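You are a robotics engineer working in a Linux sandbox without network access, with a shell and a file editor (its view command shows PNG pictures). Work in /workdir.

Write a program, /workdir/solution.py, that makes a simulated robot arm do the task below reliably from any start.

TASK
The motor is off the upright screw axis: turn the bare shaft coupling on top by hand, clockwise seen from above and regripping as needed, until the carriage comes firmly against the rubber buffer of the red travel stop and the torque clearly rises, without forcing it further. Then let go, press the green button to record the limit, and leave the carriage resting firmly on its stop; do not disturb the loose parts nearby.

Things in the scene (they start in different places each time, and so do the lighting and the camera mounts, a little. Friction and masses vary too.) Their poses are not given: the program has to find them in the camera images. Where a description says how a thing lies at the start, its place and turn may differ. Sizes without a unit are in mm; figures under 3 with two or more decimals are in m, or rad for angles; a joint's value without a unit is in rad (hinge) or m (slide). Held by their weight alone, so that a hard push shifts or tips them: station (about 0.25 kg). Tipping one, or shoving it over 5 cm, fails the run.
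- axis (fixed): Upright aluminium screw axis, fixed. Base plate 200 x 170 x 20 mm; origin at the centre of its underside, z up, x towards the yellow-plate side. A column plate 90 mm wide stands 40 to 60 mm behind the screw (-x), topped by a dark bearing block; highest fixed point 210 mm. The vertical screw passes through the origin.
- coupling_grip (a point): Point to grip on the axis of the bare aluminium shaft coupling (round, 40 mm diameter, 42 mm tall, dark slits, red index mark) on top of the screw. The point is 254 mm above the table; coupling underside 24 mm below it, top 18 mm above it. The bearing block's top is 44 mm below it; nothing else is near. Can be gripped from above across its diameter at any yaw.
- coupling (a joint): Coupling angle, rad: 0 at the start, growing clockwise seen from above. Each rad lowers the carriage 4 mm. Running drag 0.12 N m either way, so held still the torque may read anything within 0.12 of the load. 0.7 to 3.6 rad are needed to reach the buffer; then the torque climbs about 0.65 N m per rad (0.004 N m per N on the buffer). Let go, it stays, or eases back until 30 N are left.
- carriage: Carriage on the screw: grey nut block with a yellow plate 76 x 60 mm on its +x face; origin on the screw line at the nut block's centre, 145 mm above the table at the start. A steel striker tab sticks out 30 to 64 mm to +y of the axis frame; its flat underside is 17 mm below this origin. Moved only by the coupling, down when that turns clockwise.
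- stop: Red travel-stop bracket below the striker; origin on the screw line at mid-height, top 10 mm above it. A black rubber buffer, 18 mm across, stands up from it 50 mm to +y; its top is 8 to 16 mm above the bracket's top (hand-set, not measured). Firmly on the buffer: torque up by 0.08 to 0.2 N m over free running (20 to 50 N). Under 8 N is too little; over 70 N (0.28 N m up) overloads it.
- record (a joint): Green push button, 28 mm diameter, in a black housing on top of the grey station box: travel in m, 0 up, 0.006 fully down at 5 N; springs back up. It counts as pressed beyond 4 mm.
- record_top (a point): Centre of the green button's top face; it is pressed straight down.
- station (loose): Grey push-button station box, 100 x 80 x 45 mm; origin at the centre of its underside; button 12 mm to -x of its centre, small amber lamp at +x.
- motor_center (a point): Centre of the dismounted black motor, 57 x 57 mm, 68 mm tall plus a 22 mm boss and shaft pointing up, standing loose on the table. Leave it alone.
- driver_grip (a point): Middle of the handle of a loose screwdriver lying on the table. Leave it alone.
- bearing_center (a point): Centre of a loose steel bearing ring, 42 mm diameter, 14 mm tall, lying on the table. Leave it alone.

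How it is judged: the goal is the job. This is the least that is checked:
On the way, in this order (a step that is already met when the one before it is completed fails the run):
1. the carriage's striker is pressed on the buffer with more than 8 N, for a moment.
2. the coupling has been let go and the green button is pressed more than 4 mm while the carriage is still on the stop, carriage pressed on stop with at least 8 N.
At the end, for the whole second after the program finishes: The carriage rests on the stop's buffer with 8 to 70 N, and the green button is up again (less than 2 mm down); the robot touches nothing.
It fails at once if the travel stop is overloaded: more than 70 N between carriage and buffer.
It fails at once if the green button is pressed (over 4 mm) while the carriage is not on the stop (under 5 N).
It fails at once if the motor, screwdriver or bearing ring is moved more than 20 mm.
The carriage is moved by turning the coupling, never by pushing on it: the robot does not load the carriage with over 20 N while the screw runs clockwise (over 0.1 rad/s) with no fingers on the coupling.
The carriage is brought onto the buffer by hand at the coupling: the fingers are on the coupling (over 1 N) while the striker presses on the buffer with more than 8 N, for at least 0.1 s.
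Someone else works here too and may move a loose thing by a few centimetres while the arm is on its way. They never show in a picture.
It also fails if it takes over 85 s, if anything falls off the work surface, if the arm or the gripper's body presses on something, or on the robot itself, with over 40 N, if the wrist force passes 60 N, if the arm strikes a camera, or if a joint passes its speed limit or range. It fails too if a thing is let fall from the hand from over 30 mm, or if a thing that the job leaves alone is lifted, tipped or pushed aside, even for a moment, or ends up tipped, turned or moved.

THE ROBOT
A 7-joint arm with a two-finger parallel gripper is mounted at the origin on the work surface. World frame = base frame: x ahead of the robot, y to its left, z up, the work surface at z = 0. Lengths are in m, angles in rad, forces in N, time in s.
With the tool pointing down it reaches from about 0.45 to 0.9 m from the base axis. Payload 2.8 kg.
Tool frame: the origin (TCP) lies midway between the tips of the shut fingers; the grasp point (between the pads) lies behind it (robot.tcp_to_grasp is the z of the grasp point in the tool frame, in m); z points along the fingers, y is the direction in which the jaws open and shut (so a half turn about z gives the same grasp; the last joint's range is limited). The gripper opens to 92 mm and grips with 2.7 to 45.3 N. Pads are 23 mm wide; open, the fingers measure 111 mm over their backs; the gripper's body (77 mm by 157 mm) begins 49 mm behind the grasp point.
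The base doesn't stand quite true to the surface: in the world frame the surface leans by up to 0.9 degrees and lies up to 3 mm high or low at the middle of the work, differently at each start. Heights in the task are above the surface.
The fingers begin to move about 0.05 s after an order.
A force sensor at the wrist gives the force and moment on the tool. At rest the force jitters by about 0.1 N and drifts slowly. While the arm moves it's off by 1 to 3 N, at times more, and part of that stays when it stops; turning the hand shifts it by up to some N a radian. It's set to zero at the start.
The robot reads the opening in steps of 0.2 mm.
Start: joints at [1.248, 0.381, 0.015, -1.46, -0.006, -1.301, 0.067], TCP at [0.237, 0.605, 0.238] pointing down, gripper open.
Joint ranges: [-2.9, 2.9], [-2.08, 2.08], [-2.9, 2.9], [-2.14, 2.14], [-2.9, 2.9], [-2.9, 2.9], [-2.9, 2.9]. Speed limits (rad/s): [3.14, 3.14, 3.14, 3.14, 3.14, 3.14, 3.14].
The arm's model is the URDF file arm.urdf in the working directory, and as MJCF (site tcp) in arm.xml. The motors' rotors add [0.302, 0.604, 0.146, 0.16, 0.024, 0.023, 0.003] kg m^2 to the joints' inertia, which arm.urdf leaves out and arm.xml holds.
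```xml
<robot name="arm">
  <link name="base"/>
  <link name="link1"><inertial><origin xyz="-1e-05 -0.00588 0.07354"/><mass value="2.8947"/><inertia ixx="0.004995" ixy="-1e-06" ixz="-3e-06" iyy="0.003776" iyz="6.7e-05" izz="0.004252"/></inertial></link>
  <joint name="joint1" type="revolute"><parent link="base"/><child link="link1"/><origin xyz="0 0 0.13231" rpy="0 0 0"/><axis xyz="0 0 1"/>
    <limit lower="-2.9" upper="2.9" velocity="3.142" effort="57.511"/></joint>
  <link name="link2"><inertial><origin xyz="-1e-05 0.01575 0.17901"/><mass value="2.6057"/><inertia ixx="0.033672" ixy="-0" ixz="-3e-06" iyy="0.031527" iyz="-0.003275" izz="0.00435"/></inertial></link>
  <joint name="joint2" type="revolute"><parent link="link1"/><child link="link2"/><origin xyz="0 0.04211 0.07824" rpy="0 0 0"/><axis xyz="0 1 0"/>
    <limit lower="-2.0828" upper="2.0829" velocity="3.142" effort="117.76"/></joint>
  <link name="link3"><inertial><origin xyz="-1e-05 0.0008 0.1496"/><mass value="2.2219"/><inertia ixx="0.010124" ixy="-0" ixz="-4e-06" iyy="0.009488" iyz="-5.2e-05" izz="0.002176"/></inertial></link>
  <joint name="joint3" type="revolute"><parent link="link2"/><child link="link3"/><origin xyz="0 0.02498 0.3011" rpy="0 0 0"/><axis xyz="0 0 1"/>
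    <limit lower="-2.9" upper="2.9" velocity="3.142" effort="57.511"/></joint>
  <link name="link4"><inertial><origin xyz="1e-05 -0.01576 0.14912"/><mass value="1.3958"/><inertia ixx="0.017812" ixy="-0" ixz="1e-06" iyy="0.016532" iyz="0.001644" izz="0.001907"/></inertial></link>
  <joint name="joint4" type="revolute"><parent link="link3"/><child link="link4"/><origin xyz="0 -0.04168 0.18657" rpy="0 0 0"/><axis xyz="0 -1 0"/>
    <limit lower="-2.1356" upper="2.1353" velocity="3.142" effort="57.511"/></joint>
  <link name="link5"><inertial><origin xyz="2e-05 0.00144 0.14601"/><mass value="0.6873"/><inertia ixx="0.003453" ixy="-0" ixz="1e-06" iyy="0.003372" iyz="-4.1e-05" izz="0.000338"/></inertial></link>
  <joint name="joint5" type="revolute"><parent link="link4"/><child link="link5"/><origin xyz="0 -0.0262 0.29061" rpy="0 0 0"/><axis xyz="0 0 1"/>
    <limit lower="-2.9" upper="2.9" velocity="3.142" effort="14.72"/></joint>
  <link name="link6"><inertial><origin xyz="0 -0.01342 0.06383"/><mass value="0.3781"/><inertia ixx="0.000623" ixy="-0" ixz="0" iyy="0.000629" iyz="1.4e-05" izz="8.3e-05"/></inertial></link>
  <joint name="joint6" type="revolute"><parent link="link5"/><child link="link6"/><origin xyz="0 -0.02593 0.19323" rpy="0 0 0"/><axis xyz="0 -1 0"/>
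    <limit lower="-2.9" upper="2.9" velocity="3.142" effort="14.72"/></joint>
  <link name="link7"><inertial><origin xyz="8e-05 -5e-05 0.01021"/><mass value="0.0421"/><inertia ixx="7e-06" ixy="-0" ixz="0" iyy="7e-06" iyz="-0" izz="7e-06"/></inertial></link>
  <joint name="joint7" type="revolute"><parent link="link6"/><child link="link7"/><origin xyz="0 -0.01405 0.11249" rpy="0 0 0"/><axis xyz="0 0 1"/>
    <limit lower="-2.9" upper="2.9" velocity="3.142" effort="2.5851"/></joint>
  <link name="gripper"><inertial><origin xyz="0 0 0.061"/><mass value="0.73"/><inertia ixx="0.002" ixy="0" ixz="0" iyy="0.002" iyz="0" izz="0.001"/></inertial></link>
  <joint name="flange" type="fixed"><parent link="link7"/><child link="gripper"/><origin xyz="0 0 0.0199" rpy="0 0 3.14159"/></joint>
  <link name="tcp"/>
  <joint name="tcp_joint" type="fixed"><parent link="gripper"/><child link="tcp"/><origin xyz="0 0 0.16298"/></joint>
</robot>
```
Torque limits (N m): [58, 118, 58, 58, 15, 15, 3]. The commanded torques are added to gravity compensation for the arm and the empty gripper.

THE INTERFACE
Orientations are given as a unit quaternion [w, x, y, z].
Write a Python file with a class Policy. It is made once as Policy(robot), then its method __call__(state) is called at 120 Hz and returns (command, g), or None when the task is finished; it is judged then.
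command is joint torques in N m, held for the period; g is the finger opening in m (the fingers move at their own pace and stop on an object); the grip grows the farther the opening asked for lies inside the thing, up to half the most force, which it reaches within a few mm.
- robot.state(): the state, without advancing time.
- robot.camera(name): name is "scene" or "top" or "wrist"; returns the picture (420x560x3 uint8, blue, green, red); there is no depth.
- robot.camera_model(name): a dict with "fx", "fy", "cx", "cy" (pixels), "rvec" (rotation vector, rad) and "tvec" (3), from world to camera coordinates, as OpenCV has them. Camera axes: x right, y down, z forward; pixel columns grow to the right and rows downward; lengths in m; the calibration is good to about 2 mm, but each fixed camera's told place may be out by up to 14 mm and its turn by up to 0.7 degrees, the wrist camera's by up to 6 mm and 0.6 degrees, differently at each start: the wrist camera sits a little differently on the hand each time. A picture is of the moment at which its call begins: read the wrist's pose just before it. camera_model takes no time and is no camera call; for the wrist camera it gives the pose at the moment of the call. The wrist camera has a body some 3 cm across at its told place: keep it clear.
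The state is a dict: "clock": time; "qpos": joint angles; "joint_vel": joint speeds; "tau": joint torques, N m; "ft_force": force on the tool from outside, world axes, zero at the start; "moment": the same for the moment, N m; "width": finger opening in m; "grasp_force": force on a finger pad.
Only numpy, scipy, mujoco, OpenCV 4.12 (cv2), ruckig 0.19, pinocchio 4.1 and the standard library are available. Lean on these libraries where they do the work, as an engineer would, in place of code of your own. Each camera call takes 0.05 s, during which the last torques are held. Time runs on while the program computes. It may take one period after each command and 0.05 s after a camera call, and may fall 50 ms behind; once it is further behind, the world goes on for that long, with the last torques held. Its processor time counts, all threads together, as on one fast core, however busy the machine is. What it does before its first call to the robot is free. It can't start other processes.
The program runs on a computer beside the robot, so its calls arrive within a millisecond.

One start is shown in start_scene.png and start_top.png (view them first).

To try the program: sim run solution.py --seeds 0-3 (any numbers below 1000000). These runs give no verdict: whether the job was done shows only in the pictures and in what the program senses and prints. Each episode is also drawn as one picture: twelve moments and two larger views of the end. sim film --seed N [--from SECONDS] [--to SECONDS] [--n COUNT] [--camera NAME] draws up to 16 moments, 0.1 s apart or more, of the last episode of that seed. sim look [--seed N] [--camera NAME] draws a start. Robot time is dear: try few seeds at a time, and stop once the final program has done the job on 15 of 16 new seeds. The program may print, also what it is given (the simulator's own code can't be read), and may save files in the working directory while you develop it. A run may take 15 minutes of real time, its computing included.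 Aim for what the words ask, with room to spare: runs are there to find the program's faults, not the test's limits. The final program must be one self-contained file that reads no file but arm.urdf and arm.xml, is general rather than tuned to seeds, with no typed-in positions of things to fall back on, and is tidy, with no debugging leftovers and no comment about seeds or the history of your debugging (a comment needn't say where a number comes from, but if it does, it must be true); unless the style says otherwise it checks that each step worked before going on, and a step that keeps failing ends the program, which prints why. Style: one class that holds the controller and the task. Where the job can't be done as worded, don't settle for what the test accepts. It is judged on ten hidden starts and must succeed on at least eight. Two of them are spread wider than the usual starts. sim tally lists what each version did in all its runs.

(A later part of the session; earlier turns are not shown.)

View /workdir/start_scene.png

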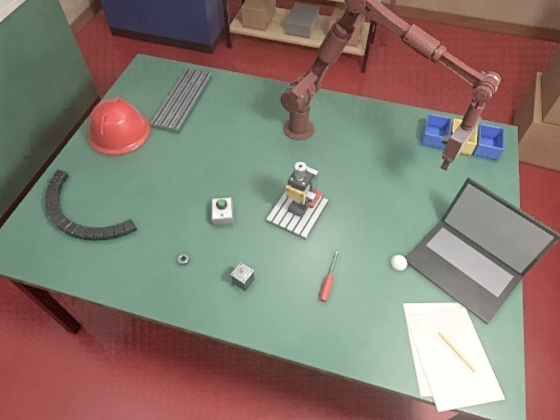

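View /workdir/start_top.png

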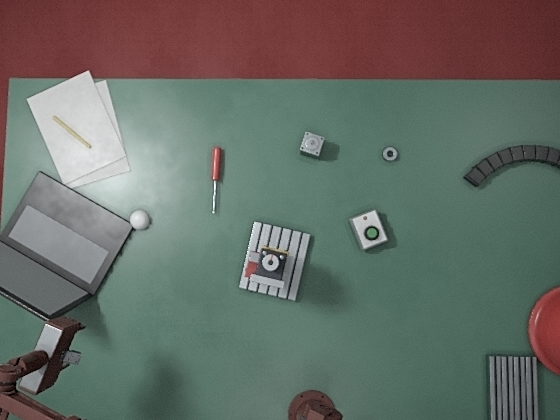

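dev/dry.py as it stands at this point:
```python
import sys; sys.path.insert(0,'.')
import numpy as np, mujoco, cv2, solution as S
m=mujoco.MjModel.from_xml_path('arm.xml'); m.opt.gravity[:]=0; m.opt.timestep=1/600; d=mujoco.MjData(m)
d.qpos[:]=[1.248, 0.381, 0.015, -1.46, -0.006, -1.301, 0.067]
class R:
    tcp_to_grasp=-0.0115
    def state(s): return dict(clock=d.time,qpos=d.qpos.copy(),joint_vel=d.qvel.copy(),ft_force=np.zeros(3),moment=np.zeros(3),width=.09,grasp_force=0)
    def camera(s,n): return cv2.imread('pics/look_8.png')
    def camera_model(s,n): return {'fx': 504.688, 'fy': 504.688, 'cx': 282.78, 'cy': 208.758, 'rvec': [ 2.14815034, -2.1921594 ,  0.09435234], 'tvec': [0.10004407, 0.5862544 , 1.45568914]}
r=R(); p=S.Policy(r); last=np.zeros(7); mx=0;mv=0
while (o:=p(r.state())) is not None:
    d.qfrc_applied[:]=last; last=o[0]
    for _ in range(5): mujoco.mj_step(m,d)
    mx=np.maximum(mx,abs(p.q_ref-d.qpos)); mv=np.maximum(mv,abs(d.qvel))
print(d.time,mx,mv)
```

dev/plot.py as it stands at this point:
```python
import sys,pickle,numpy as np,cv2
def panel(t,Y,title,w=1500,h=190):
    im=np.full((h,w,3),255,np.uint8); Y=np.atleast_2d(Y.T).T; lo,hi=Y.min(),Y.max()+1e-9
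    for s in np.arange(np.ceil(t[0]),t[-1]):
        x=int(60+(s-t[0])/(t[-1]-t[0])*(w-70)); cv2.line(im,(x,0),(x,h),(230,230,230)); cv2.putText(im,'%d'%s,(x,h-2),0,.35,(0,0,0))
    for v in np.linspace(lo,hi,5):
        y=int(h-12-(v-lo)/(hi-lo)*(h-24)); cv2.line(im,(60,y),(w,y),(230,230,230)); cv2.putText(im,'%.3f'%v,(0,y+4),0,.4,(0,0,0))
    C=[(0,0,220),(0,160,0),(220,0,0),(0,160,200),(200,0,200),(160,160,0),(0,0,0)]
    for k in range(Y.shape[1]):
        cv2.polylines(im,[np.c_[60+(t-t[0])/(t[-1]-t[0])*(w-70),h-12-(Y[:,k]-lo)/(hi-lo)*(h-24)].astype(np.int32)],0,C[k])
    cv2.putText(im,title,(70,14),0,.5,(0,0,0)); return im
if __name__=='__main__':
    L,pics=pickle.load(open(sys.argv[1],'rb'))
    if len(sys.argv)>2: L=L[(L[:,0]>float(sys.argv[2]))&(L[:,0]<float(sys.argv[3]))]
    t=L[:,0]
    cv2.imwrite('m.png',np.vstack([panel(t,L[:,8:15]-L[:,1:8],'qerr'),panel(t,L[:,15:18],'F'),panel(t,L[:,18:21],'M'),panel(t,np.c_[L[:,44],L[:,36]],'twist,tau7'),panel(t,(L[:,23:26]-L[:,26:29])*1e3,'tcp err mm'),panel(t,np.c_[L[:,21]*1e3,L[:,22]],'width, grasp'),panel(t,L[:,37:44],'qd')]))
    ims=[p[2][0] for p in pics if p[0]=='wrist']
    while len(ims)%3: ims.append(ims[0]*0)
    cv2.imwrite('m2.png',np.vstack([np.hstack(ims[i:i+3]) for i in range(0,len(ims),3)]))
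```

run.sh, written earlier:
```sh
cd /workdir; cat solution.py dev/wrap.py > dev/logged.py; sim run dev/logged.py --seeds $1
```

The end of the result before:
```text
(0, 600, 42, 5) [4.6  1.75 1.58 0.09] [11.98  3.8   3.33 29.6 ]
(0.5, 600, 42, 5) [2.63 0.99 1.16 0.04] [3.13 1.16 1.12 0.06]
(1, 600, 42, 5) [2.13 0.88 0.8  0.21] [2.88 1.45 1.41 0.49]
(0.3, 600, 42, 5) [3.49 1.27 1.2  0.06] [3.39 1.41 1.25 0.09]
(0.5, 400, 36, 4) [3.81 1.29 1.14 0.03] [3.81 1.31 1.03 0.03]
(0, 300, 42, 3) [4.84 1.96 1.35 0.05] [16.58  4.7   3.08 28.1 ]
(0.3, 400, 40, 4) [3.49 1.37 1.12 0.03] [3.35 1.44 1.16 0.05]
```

```bash
cd /workdir; cat > solution.py <<'E'
"""Turn the screw axis by hand onto its travel stop, then press the record button.

The top camera finds the coupling and the button roughly, the wrist camera exactly.
The wrist torque tells when the carriage is on the buffer, the wrist force when the
button is down. The task is a generator that is advanced once per control period.
A pose is (x, y, z, yaw, lean): the TCP, the heading of the hand's camera side, and
the tilt of the fingers towards the base.
"""
from collections import deque

import cv2
import mujoco
import numpy as np
from ruckig import (ControlInterface, InputParameter, OutputParameter, Result, Ruckig,
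                    Synchronization)
from scipy.spatial.transform import Rotation

# Controller
DT = 1 / 120
KP, KD, KI = 600.0, 42.0, 5.0                       # 1/s^2, 1/s, 1/s
WRIST_STIFFNESS = np.array([0, 0, 0, 0, 10, 10, 3])  # N m/rad, added against friction
MAX_INTEGRAL = np.array([6, 8, 5, 5, 2, 2, 0.8])
MAX_TORQUE = 0.8 * np.array([58, 118, 58, 58, 15, 15, 3])
IK_JOINTS = [0, 1, 3, 4, 5, 6]                      # the redundant joint 3 is held

# Motion
TRAVEL_Z = 0.36          # TCP height that clears everything on the table
YAW_SPAN = 2.3           # the hand's yaw stays this close to the arm's heading
UPRIGHT_REACH = 0.49     # closer in and low down, the hand leans to spare the elbow
HAND_LENGTH = 0.295      # wrist joint to TCP
BUMP_FORCE = 15.0        # a free move stops at this change of wrist force
OPEN, SHUT = 0.092, 0.0
ATTEMPTS = 3

# Targets seen from above: height of the top face, then (outer radius, BGR) of each ring
COUPLING = (0.272, [(0.0062, (60, 60, 60)), (0.020, (210, 210, 210)), (0.025, (100, 100, 100))])
BUTTON = (0.068, [(0.014, (120, 175, 105)), (0.020, (35, 35, 35)), (0.030, (195, 195, 195))])
WORKSPACE = (np.array([0.63, 0.0]), np.array([0.33, 0.55]))  # centre and half size
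MIN_MATCH = 0.55

# Turning
COUPLING_DIAMETER = 0.040
COUPLING_GRIP_Z = 0.254
COUPLING_VIEW_Z = 0.335
TURN_RATE = 0.3          # rad/s
RUNNING_DRAG = 0.12      # N m
SEATED_RISE = 0.13       # N m over free running; braking adds a little
MAX_LOST_TURN = 0.1      # rad by which the coupling may lag the hand after letting go

# Pressing
BUTTON_VIEW_Z = (0.25, 0.105)
PRESS_SPEED = 0.008
PRESS_FORCE = 8.0        # the button is fully down at 5 N
PRESS_DEPTH = 0.020      # search this far below the button's nominal top


class StepFailed(Exception):
    """A step could not be completed; the message says why."""


def wrap(angle):
    return (angle + np.pi) % (2 * np.pi) - np.pi


def heading(vector):
    return np.arctan2(vector[1], vector[0])


class Policy:
    def __init__(self, robot):
        cv2.setNumThreads(1)
        self.model = mujoco.MjModel.from_xml_path("arm.xml")
        self.model.opt.gravity[:] = 0  # the robot compensates gravity itself
        self.data = mujoco.MjData(self.model)
        self.robot = robot
        self.state = robot.state()
        self.tcp, self.tool = self.forward(self.state["qpos"])

        self.ruckig, self.plan, self.sample = Ruckig(5, DT), InputParameter(5), OutputParameter(5)
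        self.plan.synchronization = Synchronization.Phase
        self.plan.max_acceleration = [0.8, 0.8, 0.8, 4.0, 1.0]
        self.plan.max_jerk = [5.0, 5.0, 5.0, 30.0, 8.0]
        self.plan.current_position = [*self.tcp, heading(self.tool[:, 0]), 0.0]
        self.aim()

        self.q_ref = self.inverse(self.pose, self.state["qpos"])
        self.qd_ref = np.zeros(7)
        self.qd_link = np.zeros(7)
        self.integral = np.zeros(7)
        self.integrating = np.ones(7)
        self.opening = OPEN

        self.forces = deque(maxlen=8)
        self.twists = deque(maxlen=8)
        self.drag = RUNNING_DRAG
        self.camera_offset = np.zeros(2)  # correction of wrist sightings, in the tool frame
        self.task = self.run()

    def __call__(self, state):
        elapsed = max(state["clock"] - self.state["clock"], DT)
        self.qd_link = (state["qpos"] - self.state["qpos"]) / elapsed
        self.state = state
        self.tcp, self.tool = self.forward(state["qpos"])
        self.forces.append(np.array(state["ft_force"]))
        self.twists.append(-np.dot(state["moment"], self.tool[:, 2]))
        try:
            next(self.task)
        except StopIteration:
            return None
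        return self.control(), self.opening

    # ---------------------------------------------------------------- task

    def run(self):
        try:
            couplings = yield from self.survey(COUPLING, "coupling")
            buttons = yield from self.survey(BUTTON, "button")
            yield from self.move(z=TRAVEL_Z)
            coupling = yield from self.locate_coupling(couplings)
            yield from self.seat_carriage(coupling)
            yield from self.record_limit(buttons, coupling)
            print("Done: the carriage is on its stop and the limit is recorded.")
        except StepFailed as reason:
            print(f"Stopped: {reason}.")
            yield from self.release()
            self.aim(z=TRAVEL_Z, speed=0.1)
            yield from self.until(lambda: self.arrived, 4.0)

    def locate_coupling(self, candidates):
        """Find the screw axis. Two views half a turn apart cancel the camera's mounting error."""
        for guess in candidates:
            yaw = heading(guess) + YAW_SPAN
            yield from self.move(xy=guess, z=TRAVEL_Z, yaw=yaw - np.pi)
            rough = yield from self.sight(COUPLING, guess, 0.08)
            if rough is None:
                continue
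            seen = []
            for view_yaw in (yaw - np.pi, yaw):
                yield from self.move(xy=rough, z=COUPLING_VIEW_Z, yaw=view_yaw)
                seen.append((yield from self.sight(COUPLING, rough, 0.055)))
            if all(xy is not None for xy in seen) and np.linalg.norm(seen[0] - seen[1]) < 0.03:
                centre = np.mean(seen, axis=0)
                self.camera_offset = self.tool[:2, :2].T @ (centre - seen[1])
                return centre
        raise StepFailed("the wrist camera does not find the coupling")

    def seat_carriage(self, centre):
        """Grip, turn and let go until the torque has risen and the coupling has stayed put."""
        for _ in range(ATTEMPTS):
            yield from self.move(xy=centre, z=COUPLING_VIEW_Z, yaw=heading(centre) + YAW_SPAN)
            mark_before = yield from self.index_mark(centre)
            yield from self.move(z=COUPLING_GRIP_Z + self.robot.tcp_to_grasp, speed=0.08)
            yield from self.wait(0.5)
            zero = self.twist
            turned, seated = 0.0, False
            if (yield from self.grasp()):
                turned, seated = yield from self.turn(zero)
            else:
                why = "the fingers do not hold the coupling"
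            if not (yield from self.release()):
                raise StepFailed("the fingers do not open")
            yield from self.move(z=COUPLING_VIEW_Z, speed=0.12)
            if seated:
                lost = wrap(turned - mark_before + (yield from self.index_mark(centre)))
                if abs(lost) < MAX_LOST_TURN:
                    print(f"The coupling stays, {lost:.3f} rad behind the hand.")
                    return
                why = f"the coupling slips or springs back by {lost:.2f} rad"
            elif turned:
                why = "the torque does not rise"
            print(f"Letting go to regrip: {why}.")
        raise StepFailed(why)

    def grasp(self):
        """Close on the coupling, with the arm left compliant so that it follows the axis."""
        self.integrating[:6] = 0
        self.opening = COUPLING_DIAMETER - 0.015
        yield from self.until(self.holding, 1.5)
        yield from self.wait(0.3)
        return self.holding()

    def holding(self):
        return (self.state["grasp_force"] > 10
                and abs(self.state["width"] - COUPLING_DIAMETER) < 0.004)

    def turn(self, zero):
        """Turn clockwise until the torque rises or the wrist's range is used up.

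        Returns the angle turned and whether the carriage met the buffer.
        """
        start, rest = self.pose[3], self.force
        angles, torques = [], []
        self.aim(yaw=start - 2 * YAW_SPAN, turn_rate=TURN_RATE)
        while not self.arrived and self.holding() and self.twist - zero < self.drag + SEATED_RISE:
            yield
            if np.linalg.norm(self.force - rest) > 2 * BUMP_FORCE:
                yield from self.halt()
                raise StepFailed("the hand binds on the coupling")
            angles.append(start - self.pose[3])
            torques.append(self.twist - zero)
            if angles[-1] > 0.6:
                # Free running is taken from further back than the buffer's rise can reach.
                first, last = np.searchsorted(angles, [angles[-1] - 0.55, angles[-1] - 0.3])
                self.drag = np.clip(np.median(torques[first:last]),
                                    RUNNING_DRAG - 0.06, RUNNING_DRAG + 0.06)
        yield from self.halt()
        yield from self.wait(0.2)
        turned, rise = start - self.pose[3], self.twist - zero - self.drag
        print(f"Turned {turned:.2f} rad; torque {rise:.3f} N m over free running ({self.drag:.3f}).")
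        return turned, self.holding() and rise > 0.75 * SEATED_RISE

    def release(self):
        """Take the torque off the wrist, so that it does not jump, then open the fingers."""
        self.integrating[6] = self.integral[6] = 0
        yield from self.wait(0.2)
        self.opening = OPEN
        opened = yield from self.until(lambda: self.state["width"] > OPEN - 0.005, 1.5)
        self.integrating[:] = 1
        return opened

    def record_limit(self, candidates, coupling):
        """Find the button afresh, since its station may have been moved, and press it."""
        why = "the wrist camera does not find the button"
        for guess in candidates:
            # The hand's flat side faces the axis, its camera away from it.
            away = wrap(heading(guess - coupling) - heading(guess))
            yield from self.move(z=TRAVEL_Z)
            yield from self.move(xy=guess, yaw=heading(guess) + np.clip(away, -YAW_SPAN, YAW_SPAN))
            for _ in range(ATTEMPTS):
                self.opening = OPEN
                yield from self.move(z=BUTTON_VIEW_Z[0])
                button = yield from self.sight(BUTTON, self.pose[:2], 0.14)
                if button is None:
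                    break
                if not (yield from self.centre_on_button(button)):
                    why = "the button does not stay under the hand"
                elif (yield from self.press()):
                    return
                else:
                    why = "the button does not give way under the fingers"
                print(f"Looking again: {why}.")
        raise StepFailed(why)

    def centre_on_button(self, button):
        """Come down over the button and follow it until it is seen where the hand is."""
        for _ in range(ATTEMPTS):
            lean = max(UPRIGHT_REACH - np.linalg.norm(button), 0) / HAND_LENGTH
            yield from self.move(xy=button, lean=lean)
            yield from self.move(z=BUTTON_VIEW_Z[1], speed=0.2)
            seen = yield from self.sight(BUTTON, button, 0.09)
            if seen is None:
                return False
            if np.linalg.norm(seen - button) < 0.004:
                yield from self.move(xy=seen)
                return True
            button = seen
        return False

    def press(self):
        """Press straight down and lift off. True if the fingers felt the button's stroke."""
        self.opening = SHUT
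        if not (yield from self.until(lambda: self.state["width"] < 0.004, 1.5)):
            raise StepFailed("the fingers do not shut")
        yield from self.move(z=BUTTON[0] + 0.016, speed=0.06)
        yield from self.wait(0.3)
        rest = self.force
        heights, loads = [self.tcp[2]], [0.0]
        self.aim(z=BUTTON[0] - PRESS_DEPTH, speed=PRESS_SPEED)
        while not self.arrived and np.linalg.norm(self.force - rest) < PRESS_FORCE + 3:
            yield
            heights.append(self.tcp[2])
            loads.append(self.force[2] - rest[2])
            if loads[-1] > PRESS_FORCE:
                break
        self.integrating[:] = 0
        yield from self.halt()
        yield from self.wait(0.2)
        self.integrating[:] = 1
        self.aim(z=BUTTON_VIEW_Z[1] + 0.03, speed=0.08)
        yield from self.until(lambda: self.arrived, 3.0)
        yield from self.wait(0.3)

        # Unlike the housing or the box, the button pushes back over some mm before it bottoms.
        spring = np.interp(heights[-1] + np.array([0.002, 0.003]), heights[::-1], loads[::-1]).mean()
        print(f"Pressed with {loads[-1]:.1f} N at z = {heights[-1]:.4f}; "
              f"{spring:.1f} N in mid-stroke.")
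        return loads[-1] > 0.8 * PRESS_FORCE and spring > 1.2

    # -------------------------------------------------------------- vision

    def survey(self, target, name):
        """Likely places of a target in the top camera's picture, best first."""
        for _ in range(ATTEMPTS):
            places = self.match(self.snapshot("top"), target, *WORKSPACE, pitch=0.002)
            yield from self.wait(0.1)
            if places:
                return places
        raise StepFailed(f"the top camera does not find the {name}")

    def sight(self, target, near, reach):
        """Place of a target in the wrist camera's picture, or None."""
        for _ in range(2):
            yield from self.wait(0.4)
            places = self.match(self.snapshot("wrist"), target, near, np.full(2, reach), reach / 120)
            yield
            if places:
                return places[0] + self.tool[:2, :2] @ self.camera_offset
        return None

    def index_mark(self, centre):
        """Heading of the red mark on the coupling's top face."""
        yield from self.wait(0.4)
        view = self.snapshot("wrist")
        places = self.match(view, COUPLING, centre, np.full(2, 0.045), 0.0004)
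        if not places:
            raise StepFailed("the coupling is no longer seen under the hand")
        plan = self.rectify(view, COUPLING[0], places[0] - 0.02, (101, 101), 0.0004).astype(float)
        dy, dx = np.mgrid[-50:51, -50:51] * 0.0004
        redness = (plan[..., 2] - plan[..., 1]) * (np.abs(np.hypot(dx, dy) - 0.013) < 0.005)
        mark = redness >= 0.5 * redness.max()
        yield
        return np.arctan2(dy[mark].mean(), dx[mark].mean())

    def snapshot(self, camera):
        """A picture and the matrix that projects world points into it."""
        told = self.robot.camera_model(camera)
        image = self.robot.camera(camera)
        intrinsics = np.array([[told["fx"], 0, told["cx"]], [0, told["fy"], told["cy"]], [0, 0, 1]])
        rotation = Rotation.from_rotvec(told["rvec"]).as_matrix()
        return image, intrinsics @ np.c_[rotation, told["tvec"]]

    @staticmethod
    def rectify(view, height, corner, size, pitch):
        """The picture as a map of the level plane at a height: columns along x, rows along y."""
        image, projection = view
        to_world = np.array([[pitch, 0, corner[0]], [0, pitch, corner[1]], [0, 0, height], [0, 0, 1]])
        return cv2.warpPerspective(image, projection @ to_world, size,
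                                   flags=cv2.INTER_LINEAR | cv2.WARP_INVERSE_MAP)

    def match(self, view, target, centre, half_size, pitch):
        """Places within a rectangle that look like the target's rings, best first."""
        height, rings = target
        corner = centre - half_size
        plan = self.rectify(view, height, corner, (2 * half_size / pitch).astype(int), pitch)
        n = int(rings[-1][0] / pitch)
        distance = np.hypot(*np.mgrid[-n:n + 1, -n:n + 1])[..., None] * pitch
        template = np.array(rings[-1][1], float)
        for radius, colour in rings[-2::-1]:
            template = template + np.clip((radius - distance) / pitch + 0.5, 0, 1) * (colour - template)
        scores = cv2.matchTemplate(plan, template.astype(np.uint8), cv2.TM_CCOEFF_NORMED)
        places = []
        for _ in range(ATTEMPTS):
            _, score, _, at = cv2.minMaxLoc(scores)
            if score < MIN_MATCH:
                break
            places.append(corner + (np.array(at) + n) * pitch)
            cv2.circle(scores, at, 2 * n, 0, cv2.FILLED)
        return places

    # -------------------------------------------------------------- motion

    @property
    def pose(self):
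        """The commanded pose."""
        return np.array(self.plan.current_position)

    @property
    def force(self):
        return np.mean(self.forces, axis=0)

    @property
    def twist(self):
        """Torque the hand exerts about its own axis, clockwise seen from above."""
        return np.mean(self.twists)

    def aim(self, xy=None, z=None, yaw=None, lean=None, speed=0.35, turn_rate=1.5):
        """Start a move; what is not given stays as it is."""
        goal = self.pose
        for index, value in ((slice(2), xy), (2, z), (3, yaw), (4, lean)):
            if value is not None:
                goal[index] = value
        self.plan.control_interface = ControlInterface.Position
        self.plan.target_position = goal.tolist()
        self.plan.max_velocity = [speed, speed, speed, turn_rate, 0.4]
        self.arrived = False

    def move(self, **goal):
        """Move through free space, stopping on contact or short of a joint's limit."""
        rest = self.force
        self.aim(**goal)
        while not self.arrived:
            yield
            bumped = np.linalg.norm(self.force - rest) > BUMP_FORCE
            ahead = np.abs(self.q_ref + 0.15 * self.qd_ref)
            if bumped or np.any(ahead > self.model.jnt_range[:, 1]):
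                yield from self.halt()
                raise StepFailed("the hand met an obstacle" if bumped else "the goal is out of reach")

    def halt(self):
        self.plan.control_interface = ControlInterface.Velocity
        self.arrived = False
        yield from self.until(lambda: self.arrived, 1.5)
        self.aim()

    def until(self, condition, timeout):
        end = self.state["clock"] + timeout
        while not condition() and self.state["clock"] < end:
            yield
        return condition()

    def wait(self, seconds):
        yield from self.until(lambda: False, seconds)

    # ---------------------------------------------------------- controller

    def forward(self, q):
        self.data.qpos[:] = q
        mujoco.mj_kinematics(self.model, self.data)
        return self.data.site_xpos[0].copy(), self.data.site_xmat[0].reshape(3, 3).copy()

    def inverse(self, pose, q):
        """Joint angles for a pose, by Newton steps from nearby angles."""
        lean_axis = np.array([-pose[1], pose[0], 0]) / np.hypot(pose[0], pose[1])
        goal = Rotation.from_rotvec(pose[4] * lean_axis) * Rotation.from_euler("xz", [np.pi, pose[3]])
        goal, q, jacobian = goal.as_matrix(), np.array(q), np.zeros((6, 7))
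        for _ in range(2):
            position, rotation = self.forward(q)
            error = np.r_[pose[:3] - position, Rotation.from_matrix(goal @ rotation.T).as_rotvec()]
            mujoco.mj_comPos(self.model, self.data)
            mujoco.mj_jacSite(self.model, self.data, jacobian[:3], jacobian[3:], 0)
            q[IK_JOINTS] += np.linalg.solve(jacobian[:, IK_JOINTS], error)
        return q

    def control(self):
        """Advance the trajectory by one period and track it with computed-torque PID."""
        self.arrived = self.ruckig.update(self.plan, self.sample) == Result.Finished
        self.sample.pass_to_input(self.plan)
        q_ref = self.inverse(self.pose, self.q_ref)
        qd_ref = (q_ref - self.q_ref) / DT
        qdd_ref = (qd_ref - self.qd_ref) / DT
        self.q_ref, self.qd_ref = q_ref, qd_ref

        # The reported speed misses motion within the gears' play; the differenced angle has it.
        q, qd = self.state["qpos"], 0.4 * self.state["joint_vel"] + 0.6 * self.qd_link
        self.data.qpos[:], self.data.qvel[:] = q, qd
        mujoco.mj_forward(self.model, self.data)
        inertia = np.zeros((7, 7))
        mujoco.mj_fullM(self.model, self.data, inertia)

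        spring = (KP * inertia + np.diag(WRIST_STIFFNESS)) @ (q_ref - q)
        self.integral = np.clip(self.integral + self.integrating * KI * spring * DT,
                                -MAX_INTEGRAL, MAX_INTEGRAL)
        torque = (inertia @ (qdd_ref + KD * (qd_ref - qd)) + self.data.qfrc_bias
                  + spring + self.integral)
        return np.clip(torque, -MAX_TORQUE, MAX_TORQUE)
E
cat > dev/scores.py <<'E'
import sys,pickle,glob; sys.path.insert(0,'.')
import numpy as np, cv2, solution as S
real=cv2.minMaxLoc; sc=[]
def mm(a):
    r=real(a); sc.append(round(r[1],2)); return r
cv2.minMaxLoc=mm; S.MIN_MATCH=0
p=S.Policy.__new__(S.Policy)
L,pics=pickle.load(open('dev/log_462132.pkl','rb')); P=pics[0][2][1]
for f in ['start_top.png']+[f'pics/look_{i}.png' for i in range(8,17)]:
    sc.clear()
    for T in (S.COUPLING,S.BUTTON): p.match((cv2.imread(f),P),T,*S.WORKSPACE,0.002)
    print(sc)
E
python3 dev/scores.py
cat > dev/wrap.py <<'E'

import pickle
_Base = Policy
_mm=cv2.minMaxLoc; _sc=[]
def _m(a):
    r=_mm(a); _sc.append(round(r[1],2)); return r
cv2.minMaxLoc=_m
class Policy(_Base):
    def __init__(self, robot):
        self.log=[]; self.pics=[]; self.notes=[]
        super().__init__(robot)
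    def snapshot(self, camera):
        v=super().snapshot(camera); self.pics.append((camera,self.state['clock'],v,np.array(self.state['qpos']))); return v
    def match(self,*a,**k):
        _sc.clear(); r=super().match(*a,**k); self.notes.append('%s%s'%(_sc[:2],np.round(r[0]*1e3).astype(int) if r else None)); return r
    def __call__(self, st):
        out=super().__call__(st)
        self.log.append(np.r_[st['clock'],st['qpos'],self.q_ref,st['ft_force'],st['moment'],st['width'],st['grasp_force'],self.tcp,self.pose[:4],st['tau'],st['joint_vel'],self.twists[-1]])
        if out is None:
            n='dev/log_%d.pkl'%(abs(int(self.pics[0][2][1][0,3]*1000))%1000000); print(n,' '.join(self.notes),self.camera_offset.round(4))
            pickle.dump((np.array(self.log),self.pics),open(n,'wb'))
        return out
E
python3 dev/dry.py
```

```text
[0.91, 0.64, 0.58, 0.86, 0.43, 0.43]
[0.92, 0.69, 0.53, 0.89, 0.45, 0.39]
[0.85, 0.67, 0.6, 0.85, 0.47, 0.43]
[0.85, 0.72, 0.55, 0.82, 0.45, 0.44]
[0.93, 0.69, 0.55, 0.88, 0.54, 0.44]
[0.9, 0.68, 0.52, 0.81, 0.48, 0.47]
[0.94, 0.7, 0.61, 0.87, 0.52, 0.47]
[0.91, 0.72, 0.62, 0.87, 0.48, 0.44]
[0.89, 0.69, 0.62, 0.82, 0.48, 0.45]
[0.86, 0.69, 0.62, 0.83, 0.48, 0.43]
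Letting go to regrip: the fingers do not hold the coupling.
Letting go to regrip: the fingers do not hold the coupling.
Letting go to regrip: the fingers do not hold the coupling.
Stopped: the fingers do not hold the coupling.
25.5166666666597 [6.86493299e-03 4.20068273e-03 1.62006319e-05 5.13035170e-03
 2.15392365e-04 4.44058492e-03 1.28407568e-02] [8.20535545e-01 4.69940448e-01 2.27291913e-04 5.75418507e-01
 6.89292527e-03 5.03340313e-01 1.50592342e+00]
```

```bash
cd /workdir; sh dev/run.sh 4-6
```

```text
seed 4: ran (31.72 s, 0.15 s of it while the program computed)
  peaks (forces smoothed over 0.04 s; joint_speed as a share of its limit): {'wrist_N': 9.39, 'joint_speed': 0.51}
  printed:
    Turned 1.54 rad; torque 0.154 N m over free running (0.112).
    The coupling stays, -0.011 rad behind the hand.
    Pressed with 8.1 N at z = 0.0655; 3.1 N in mid-stroke.
    Done: the carriage is on its stop and the limit is recorded.
    dev/log_452549.pkl [0.93, 0.68][482 170] [0.87, 0.54][498 -74] [0.79, 0.27][490 167] [0.73, 0.0][490 167] [0.79, 0.0][491 167] [0.8, 0.0][491 167] [0.79, 0.0][491 166] [0.82, 0.4][508 -80] [0.77, 0.31][508 -82] [ 0.0007 -0.0006]
seed 5: ran (41.33 s, 0.1 s of it while the program computed)
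  peaks (forces smoothed over 0.04 s; joint_speed as a share of its limit): {'wrist_N': 9.32, 'joint_speed': 0.51}
  printed:
    Turned 1.73 rad; torque 0.162 N m over free running (0.099).
    Letting go to regrip: the coupling slips or springs back by 0.10 rad.
    Turned 0.07 rad; torque 0.173 N m over free running (0.099).
    The coupling stays, 0.064 rad behind the hand.
    Pressed with 8.1 N at z = 0.0635; 3.4 N in mid-stroke.
    Done: the carriage is on its stop and the limit is recorded.
    dev/log_446286.pkl [0.91, 0.69][ 510 -310] [0.82, 0.48][626 286] [0.8, 0.37][ 513 -320] [0.76, 0.0][ 514 -320] [0.8, 0.25][ 517 -309] [0.81, 0.0][ 517 -309] [0.64, 0.0][ 520 -318] [0.81, 0.0][ 517 -309] [0.81, 0.0][ 518 -310] [0.83, 0.34][632 292] [0.77, 0.3][633 294] [-0.0051 -0.0028]
seed 6: ran (37.54 s)
  peaks (forces smoothed over 0.04 s; joint_speed as a share of its limit): {'wrist_N': 9.44, 'joint_speed': 0.51}
  printed:
    Turned 3.55 rad; torque 0.161 N m over free running (0.156).
    The coupling stays, 0.011 rad behind the hand.
    Pressed with 8.0 N at z = 0.0641; 3.6 N in mid-stroke.
    Done: the carriage is on its stop and the limit is recorded.
    dev/log_436668.pkl [0.94, 0.71][498 160] [0.88, 0.52][526 -80] [0.74, 0.3][497 165] [0.69, 0.0][497 165] [0.87, 0.0][507 163] [0.87, 0.0][507 163] [0.76, 0.0][498 167] [0.85, 0.37][526 -71] [0.77, 0.34][525 -72] [ 0.0048 -0.0017]
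seed 4 drawn, picture: /workdir/pics/film_5_4.png
seed 5 drawn, picture: /workdir/pics/film_5_5.png
seed 6 drawn, picture: /workdir/pics/film_5_6.png
3 run
```

```bash
cd /workdir; python3 dev/plot.py dev/log_436668.pkl; cp m.png m3.png; cp m2.png m4.png; python3 dev/plot.py dev/log_446286.pkl
```

View /workdir/m.png

View /workdir/m2.png

View /workdir/m3.png

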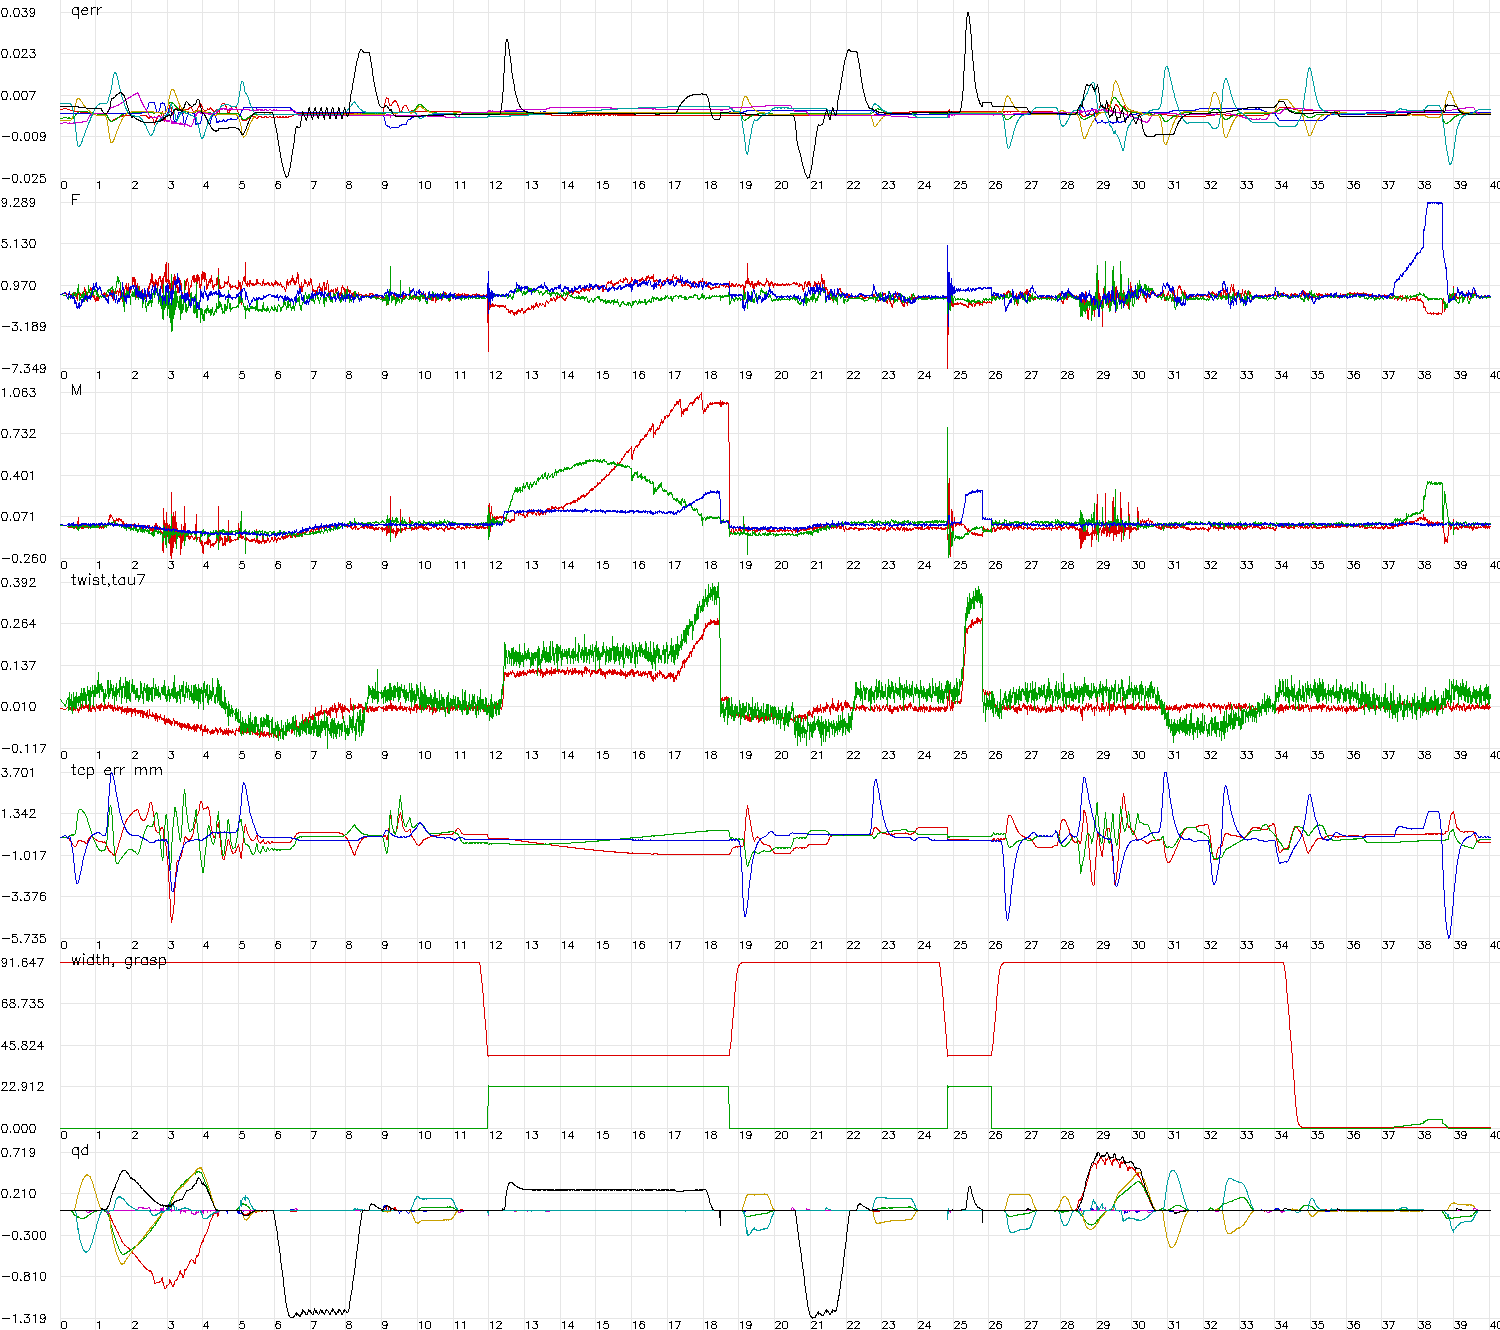

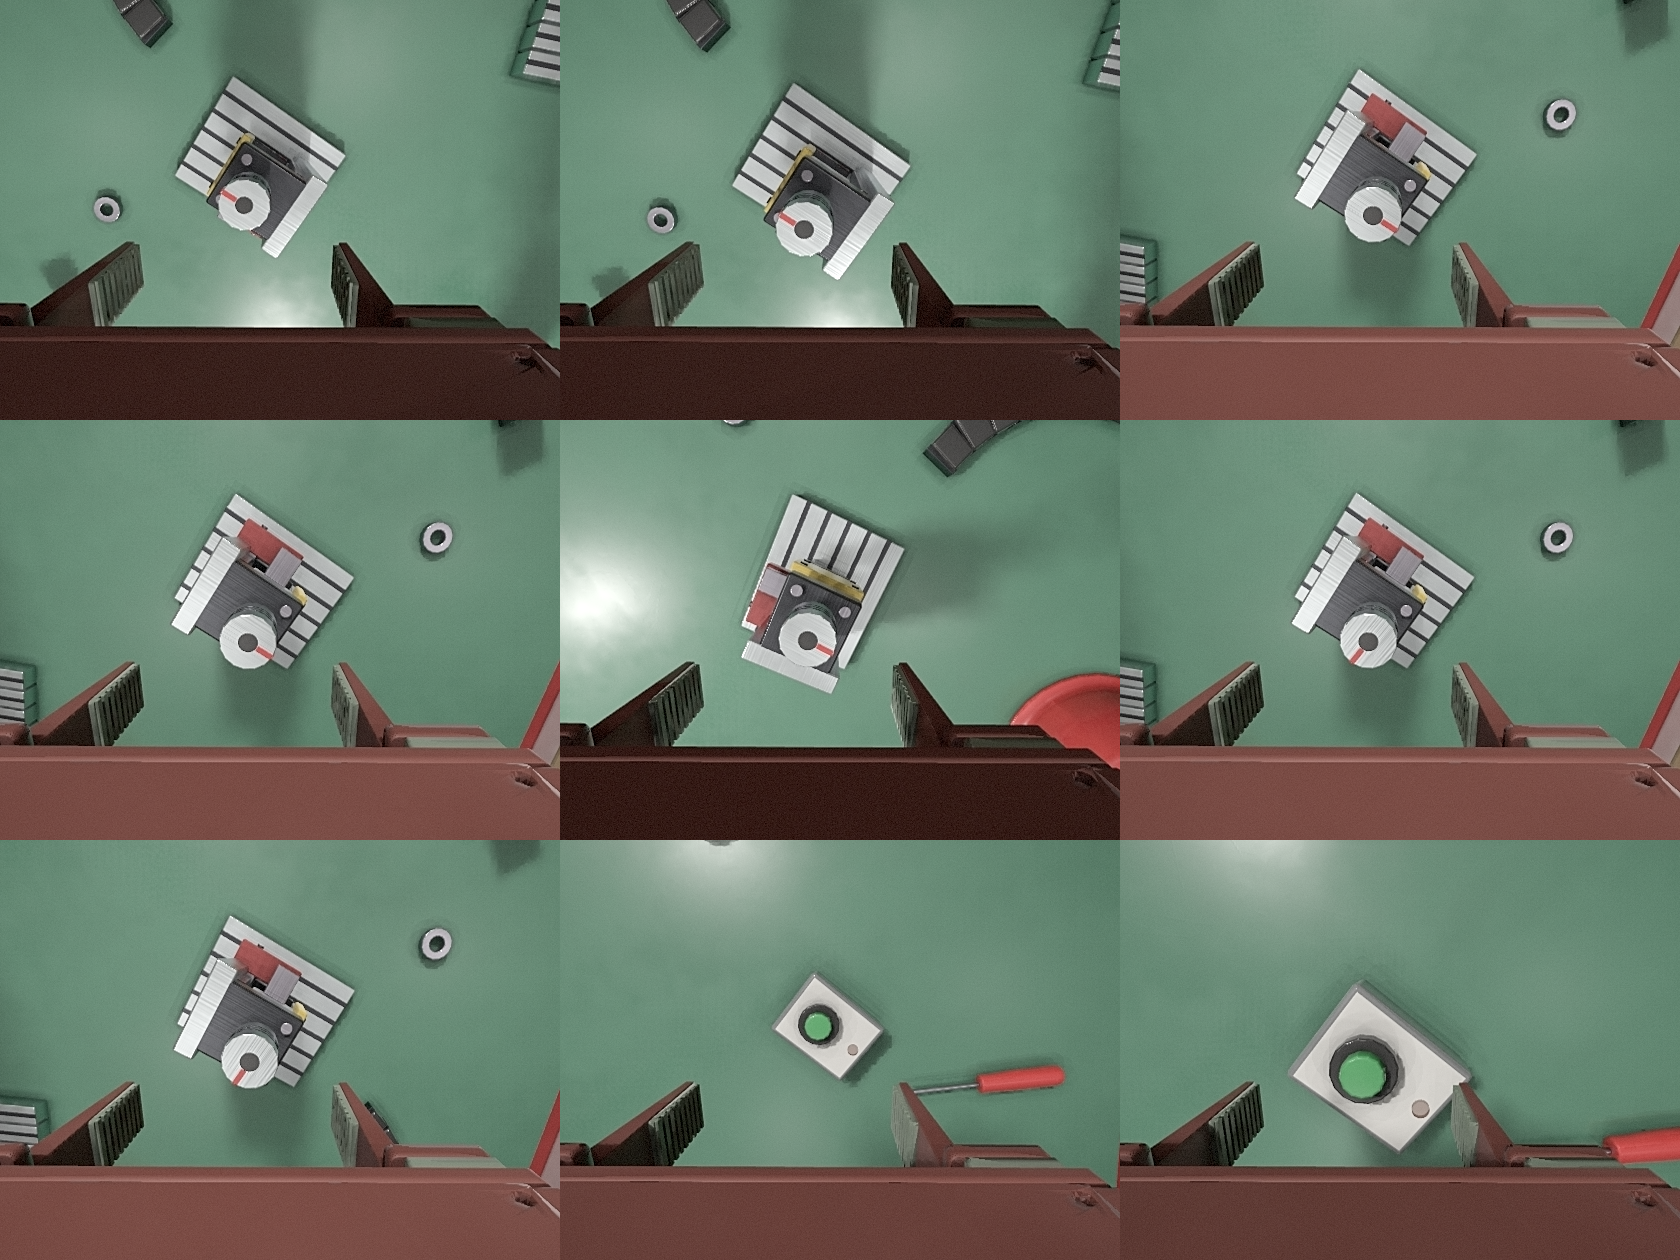

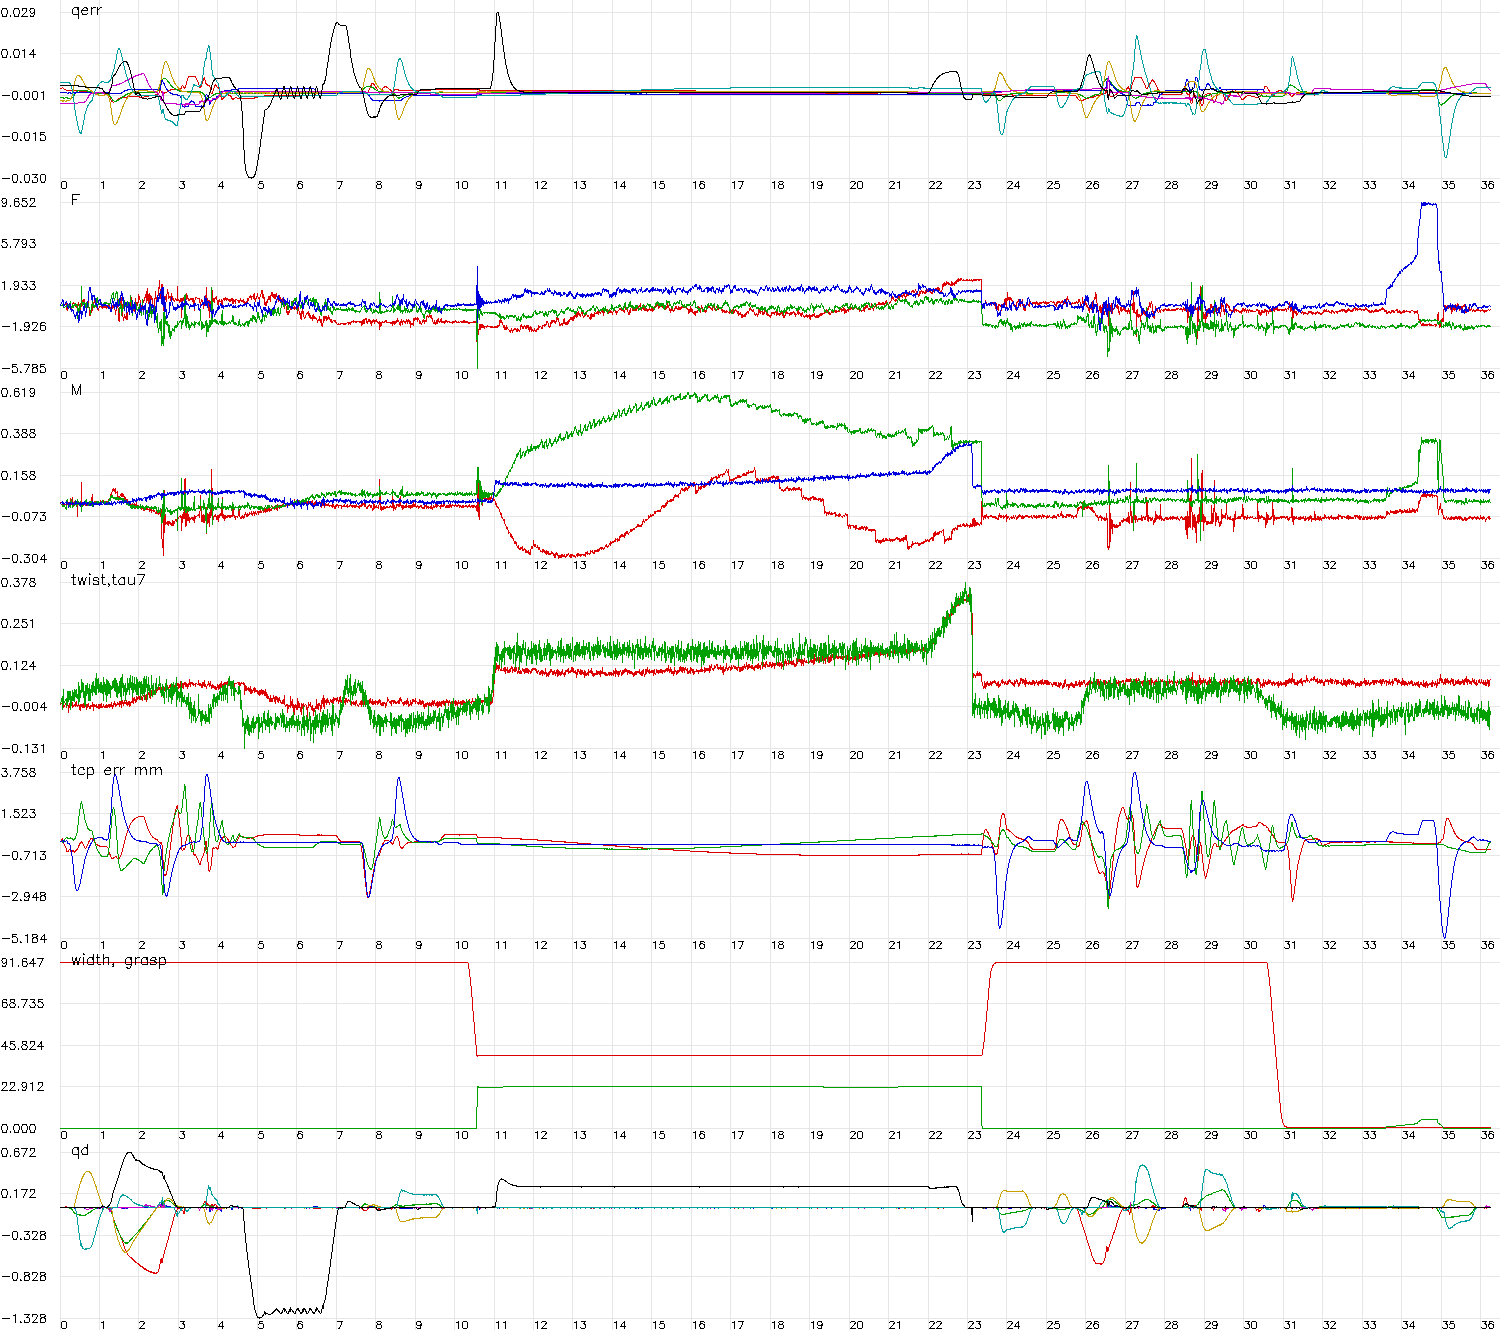

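```bash
cd /workdir; cat > dev/scores2.py <<'E'
import sys,pickle,glob; sys.path.insert(0,'.')
import numpy as np, cv2, solution as S
real=cv2.minMaxLoc; sc=[]
def mm(a):
    r=real(a); sc.append(round(r[1],2)); return r
cv2.minMaxLoc=mm; S.MIN_MATCH=0
p=S.Policy.__new__(S.Policy)
logs=[pickle.load(open(f,'rb')) for f in glob.glob('dev/log_*.pkl')]
for bore,outer,col in ((.0062,.025,100),(.007,.025,100),(.007,.022,100),(.007,.022,130),(.007,.025,130),(.007,.0205,130)):
    T=(0.272, [(bore, (60,)*3), (0.020, (210,)*3), (outer, (col,)*3)])
    w=[];bad=[]
    for L,pics in logs:
        for cam,t,v,q in pics:
            r=L[np.argmin(abs(L[:,0]-t))]
            if cam=='wrist' and r[25]>.3:
                sc.clear(); p.match(v,T,r[23:25],np.full(2,.055),.0005); w.append(sc[0])
            elif cam=='wrist' and .2<r[25]<.3 and r[25]>.245:
                sc.clear(); p.match(v,T,r[23:25],np.full(2,.055),.0005)
    top=[]
    for f in ['start_top.png']+[f'pics/look_{i}.png' for i in range(8,17)]:
        sc.clear(); p.match((cv2.imread(f),logs[0][1][0][2][1]),T,*S.WORKSPACE,0.002); top.append(sc[:2])
    top=np.array(top); print(bore,outer,col,sorted(w)[:5],np.median(w),top[:,0].min(),top[:,1].max(),(top[:,0]-top[:,1]).min())
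E
python3 dev/scores2.py
```

```text
0.0062 0.025 100 [0.64, 0.68, 0.72, 0.73, 0.75] 0.79 0.84 0.72 0.13
0.007 0.025 100 [0.63, 0.71, 0.74, 0.75, 0.75] 0.79 0.83 0.67 0.16999999999999993
0.007 0.022 100 [0.7, 0.79, 0.79, 0.8, 0.8] 0.82 0.85 0.67 0.20999999999999996
0.007 0.022 130 [0.68, 0.75, 0.75, 0.75, 0.75] 0.78 0.8 0.69 0.13
0.007 0.025 130 [0.62, 0.71, 0.72, 0.73, 0.74] 0.76 0.78 0.68 0.12
0.007 0.0205 130 [0.7, 0.73, 0.73, 0.73, 0.74] 0.8 0.8 0.7 0.12
```

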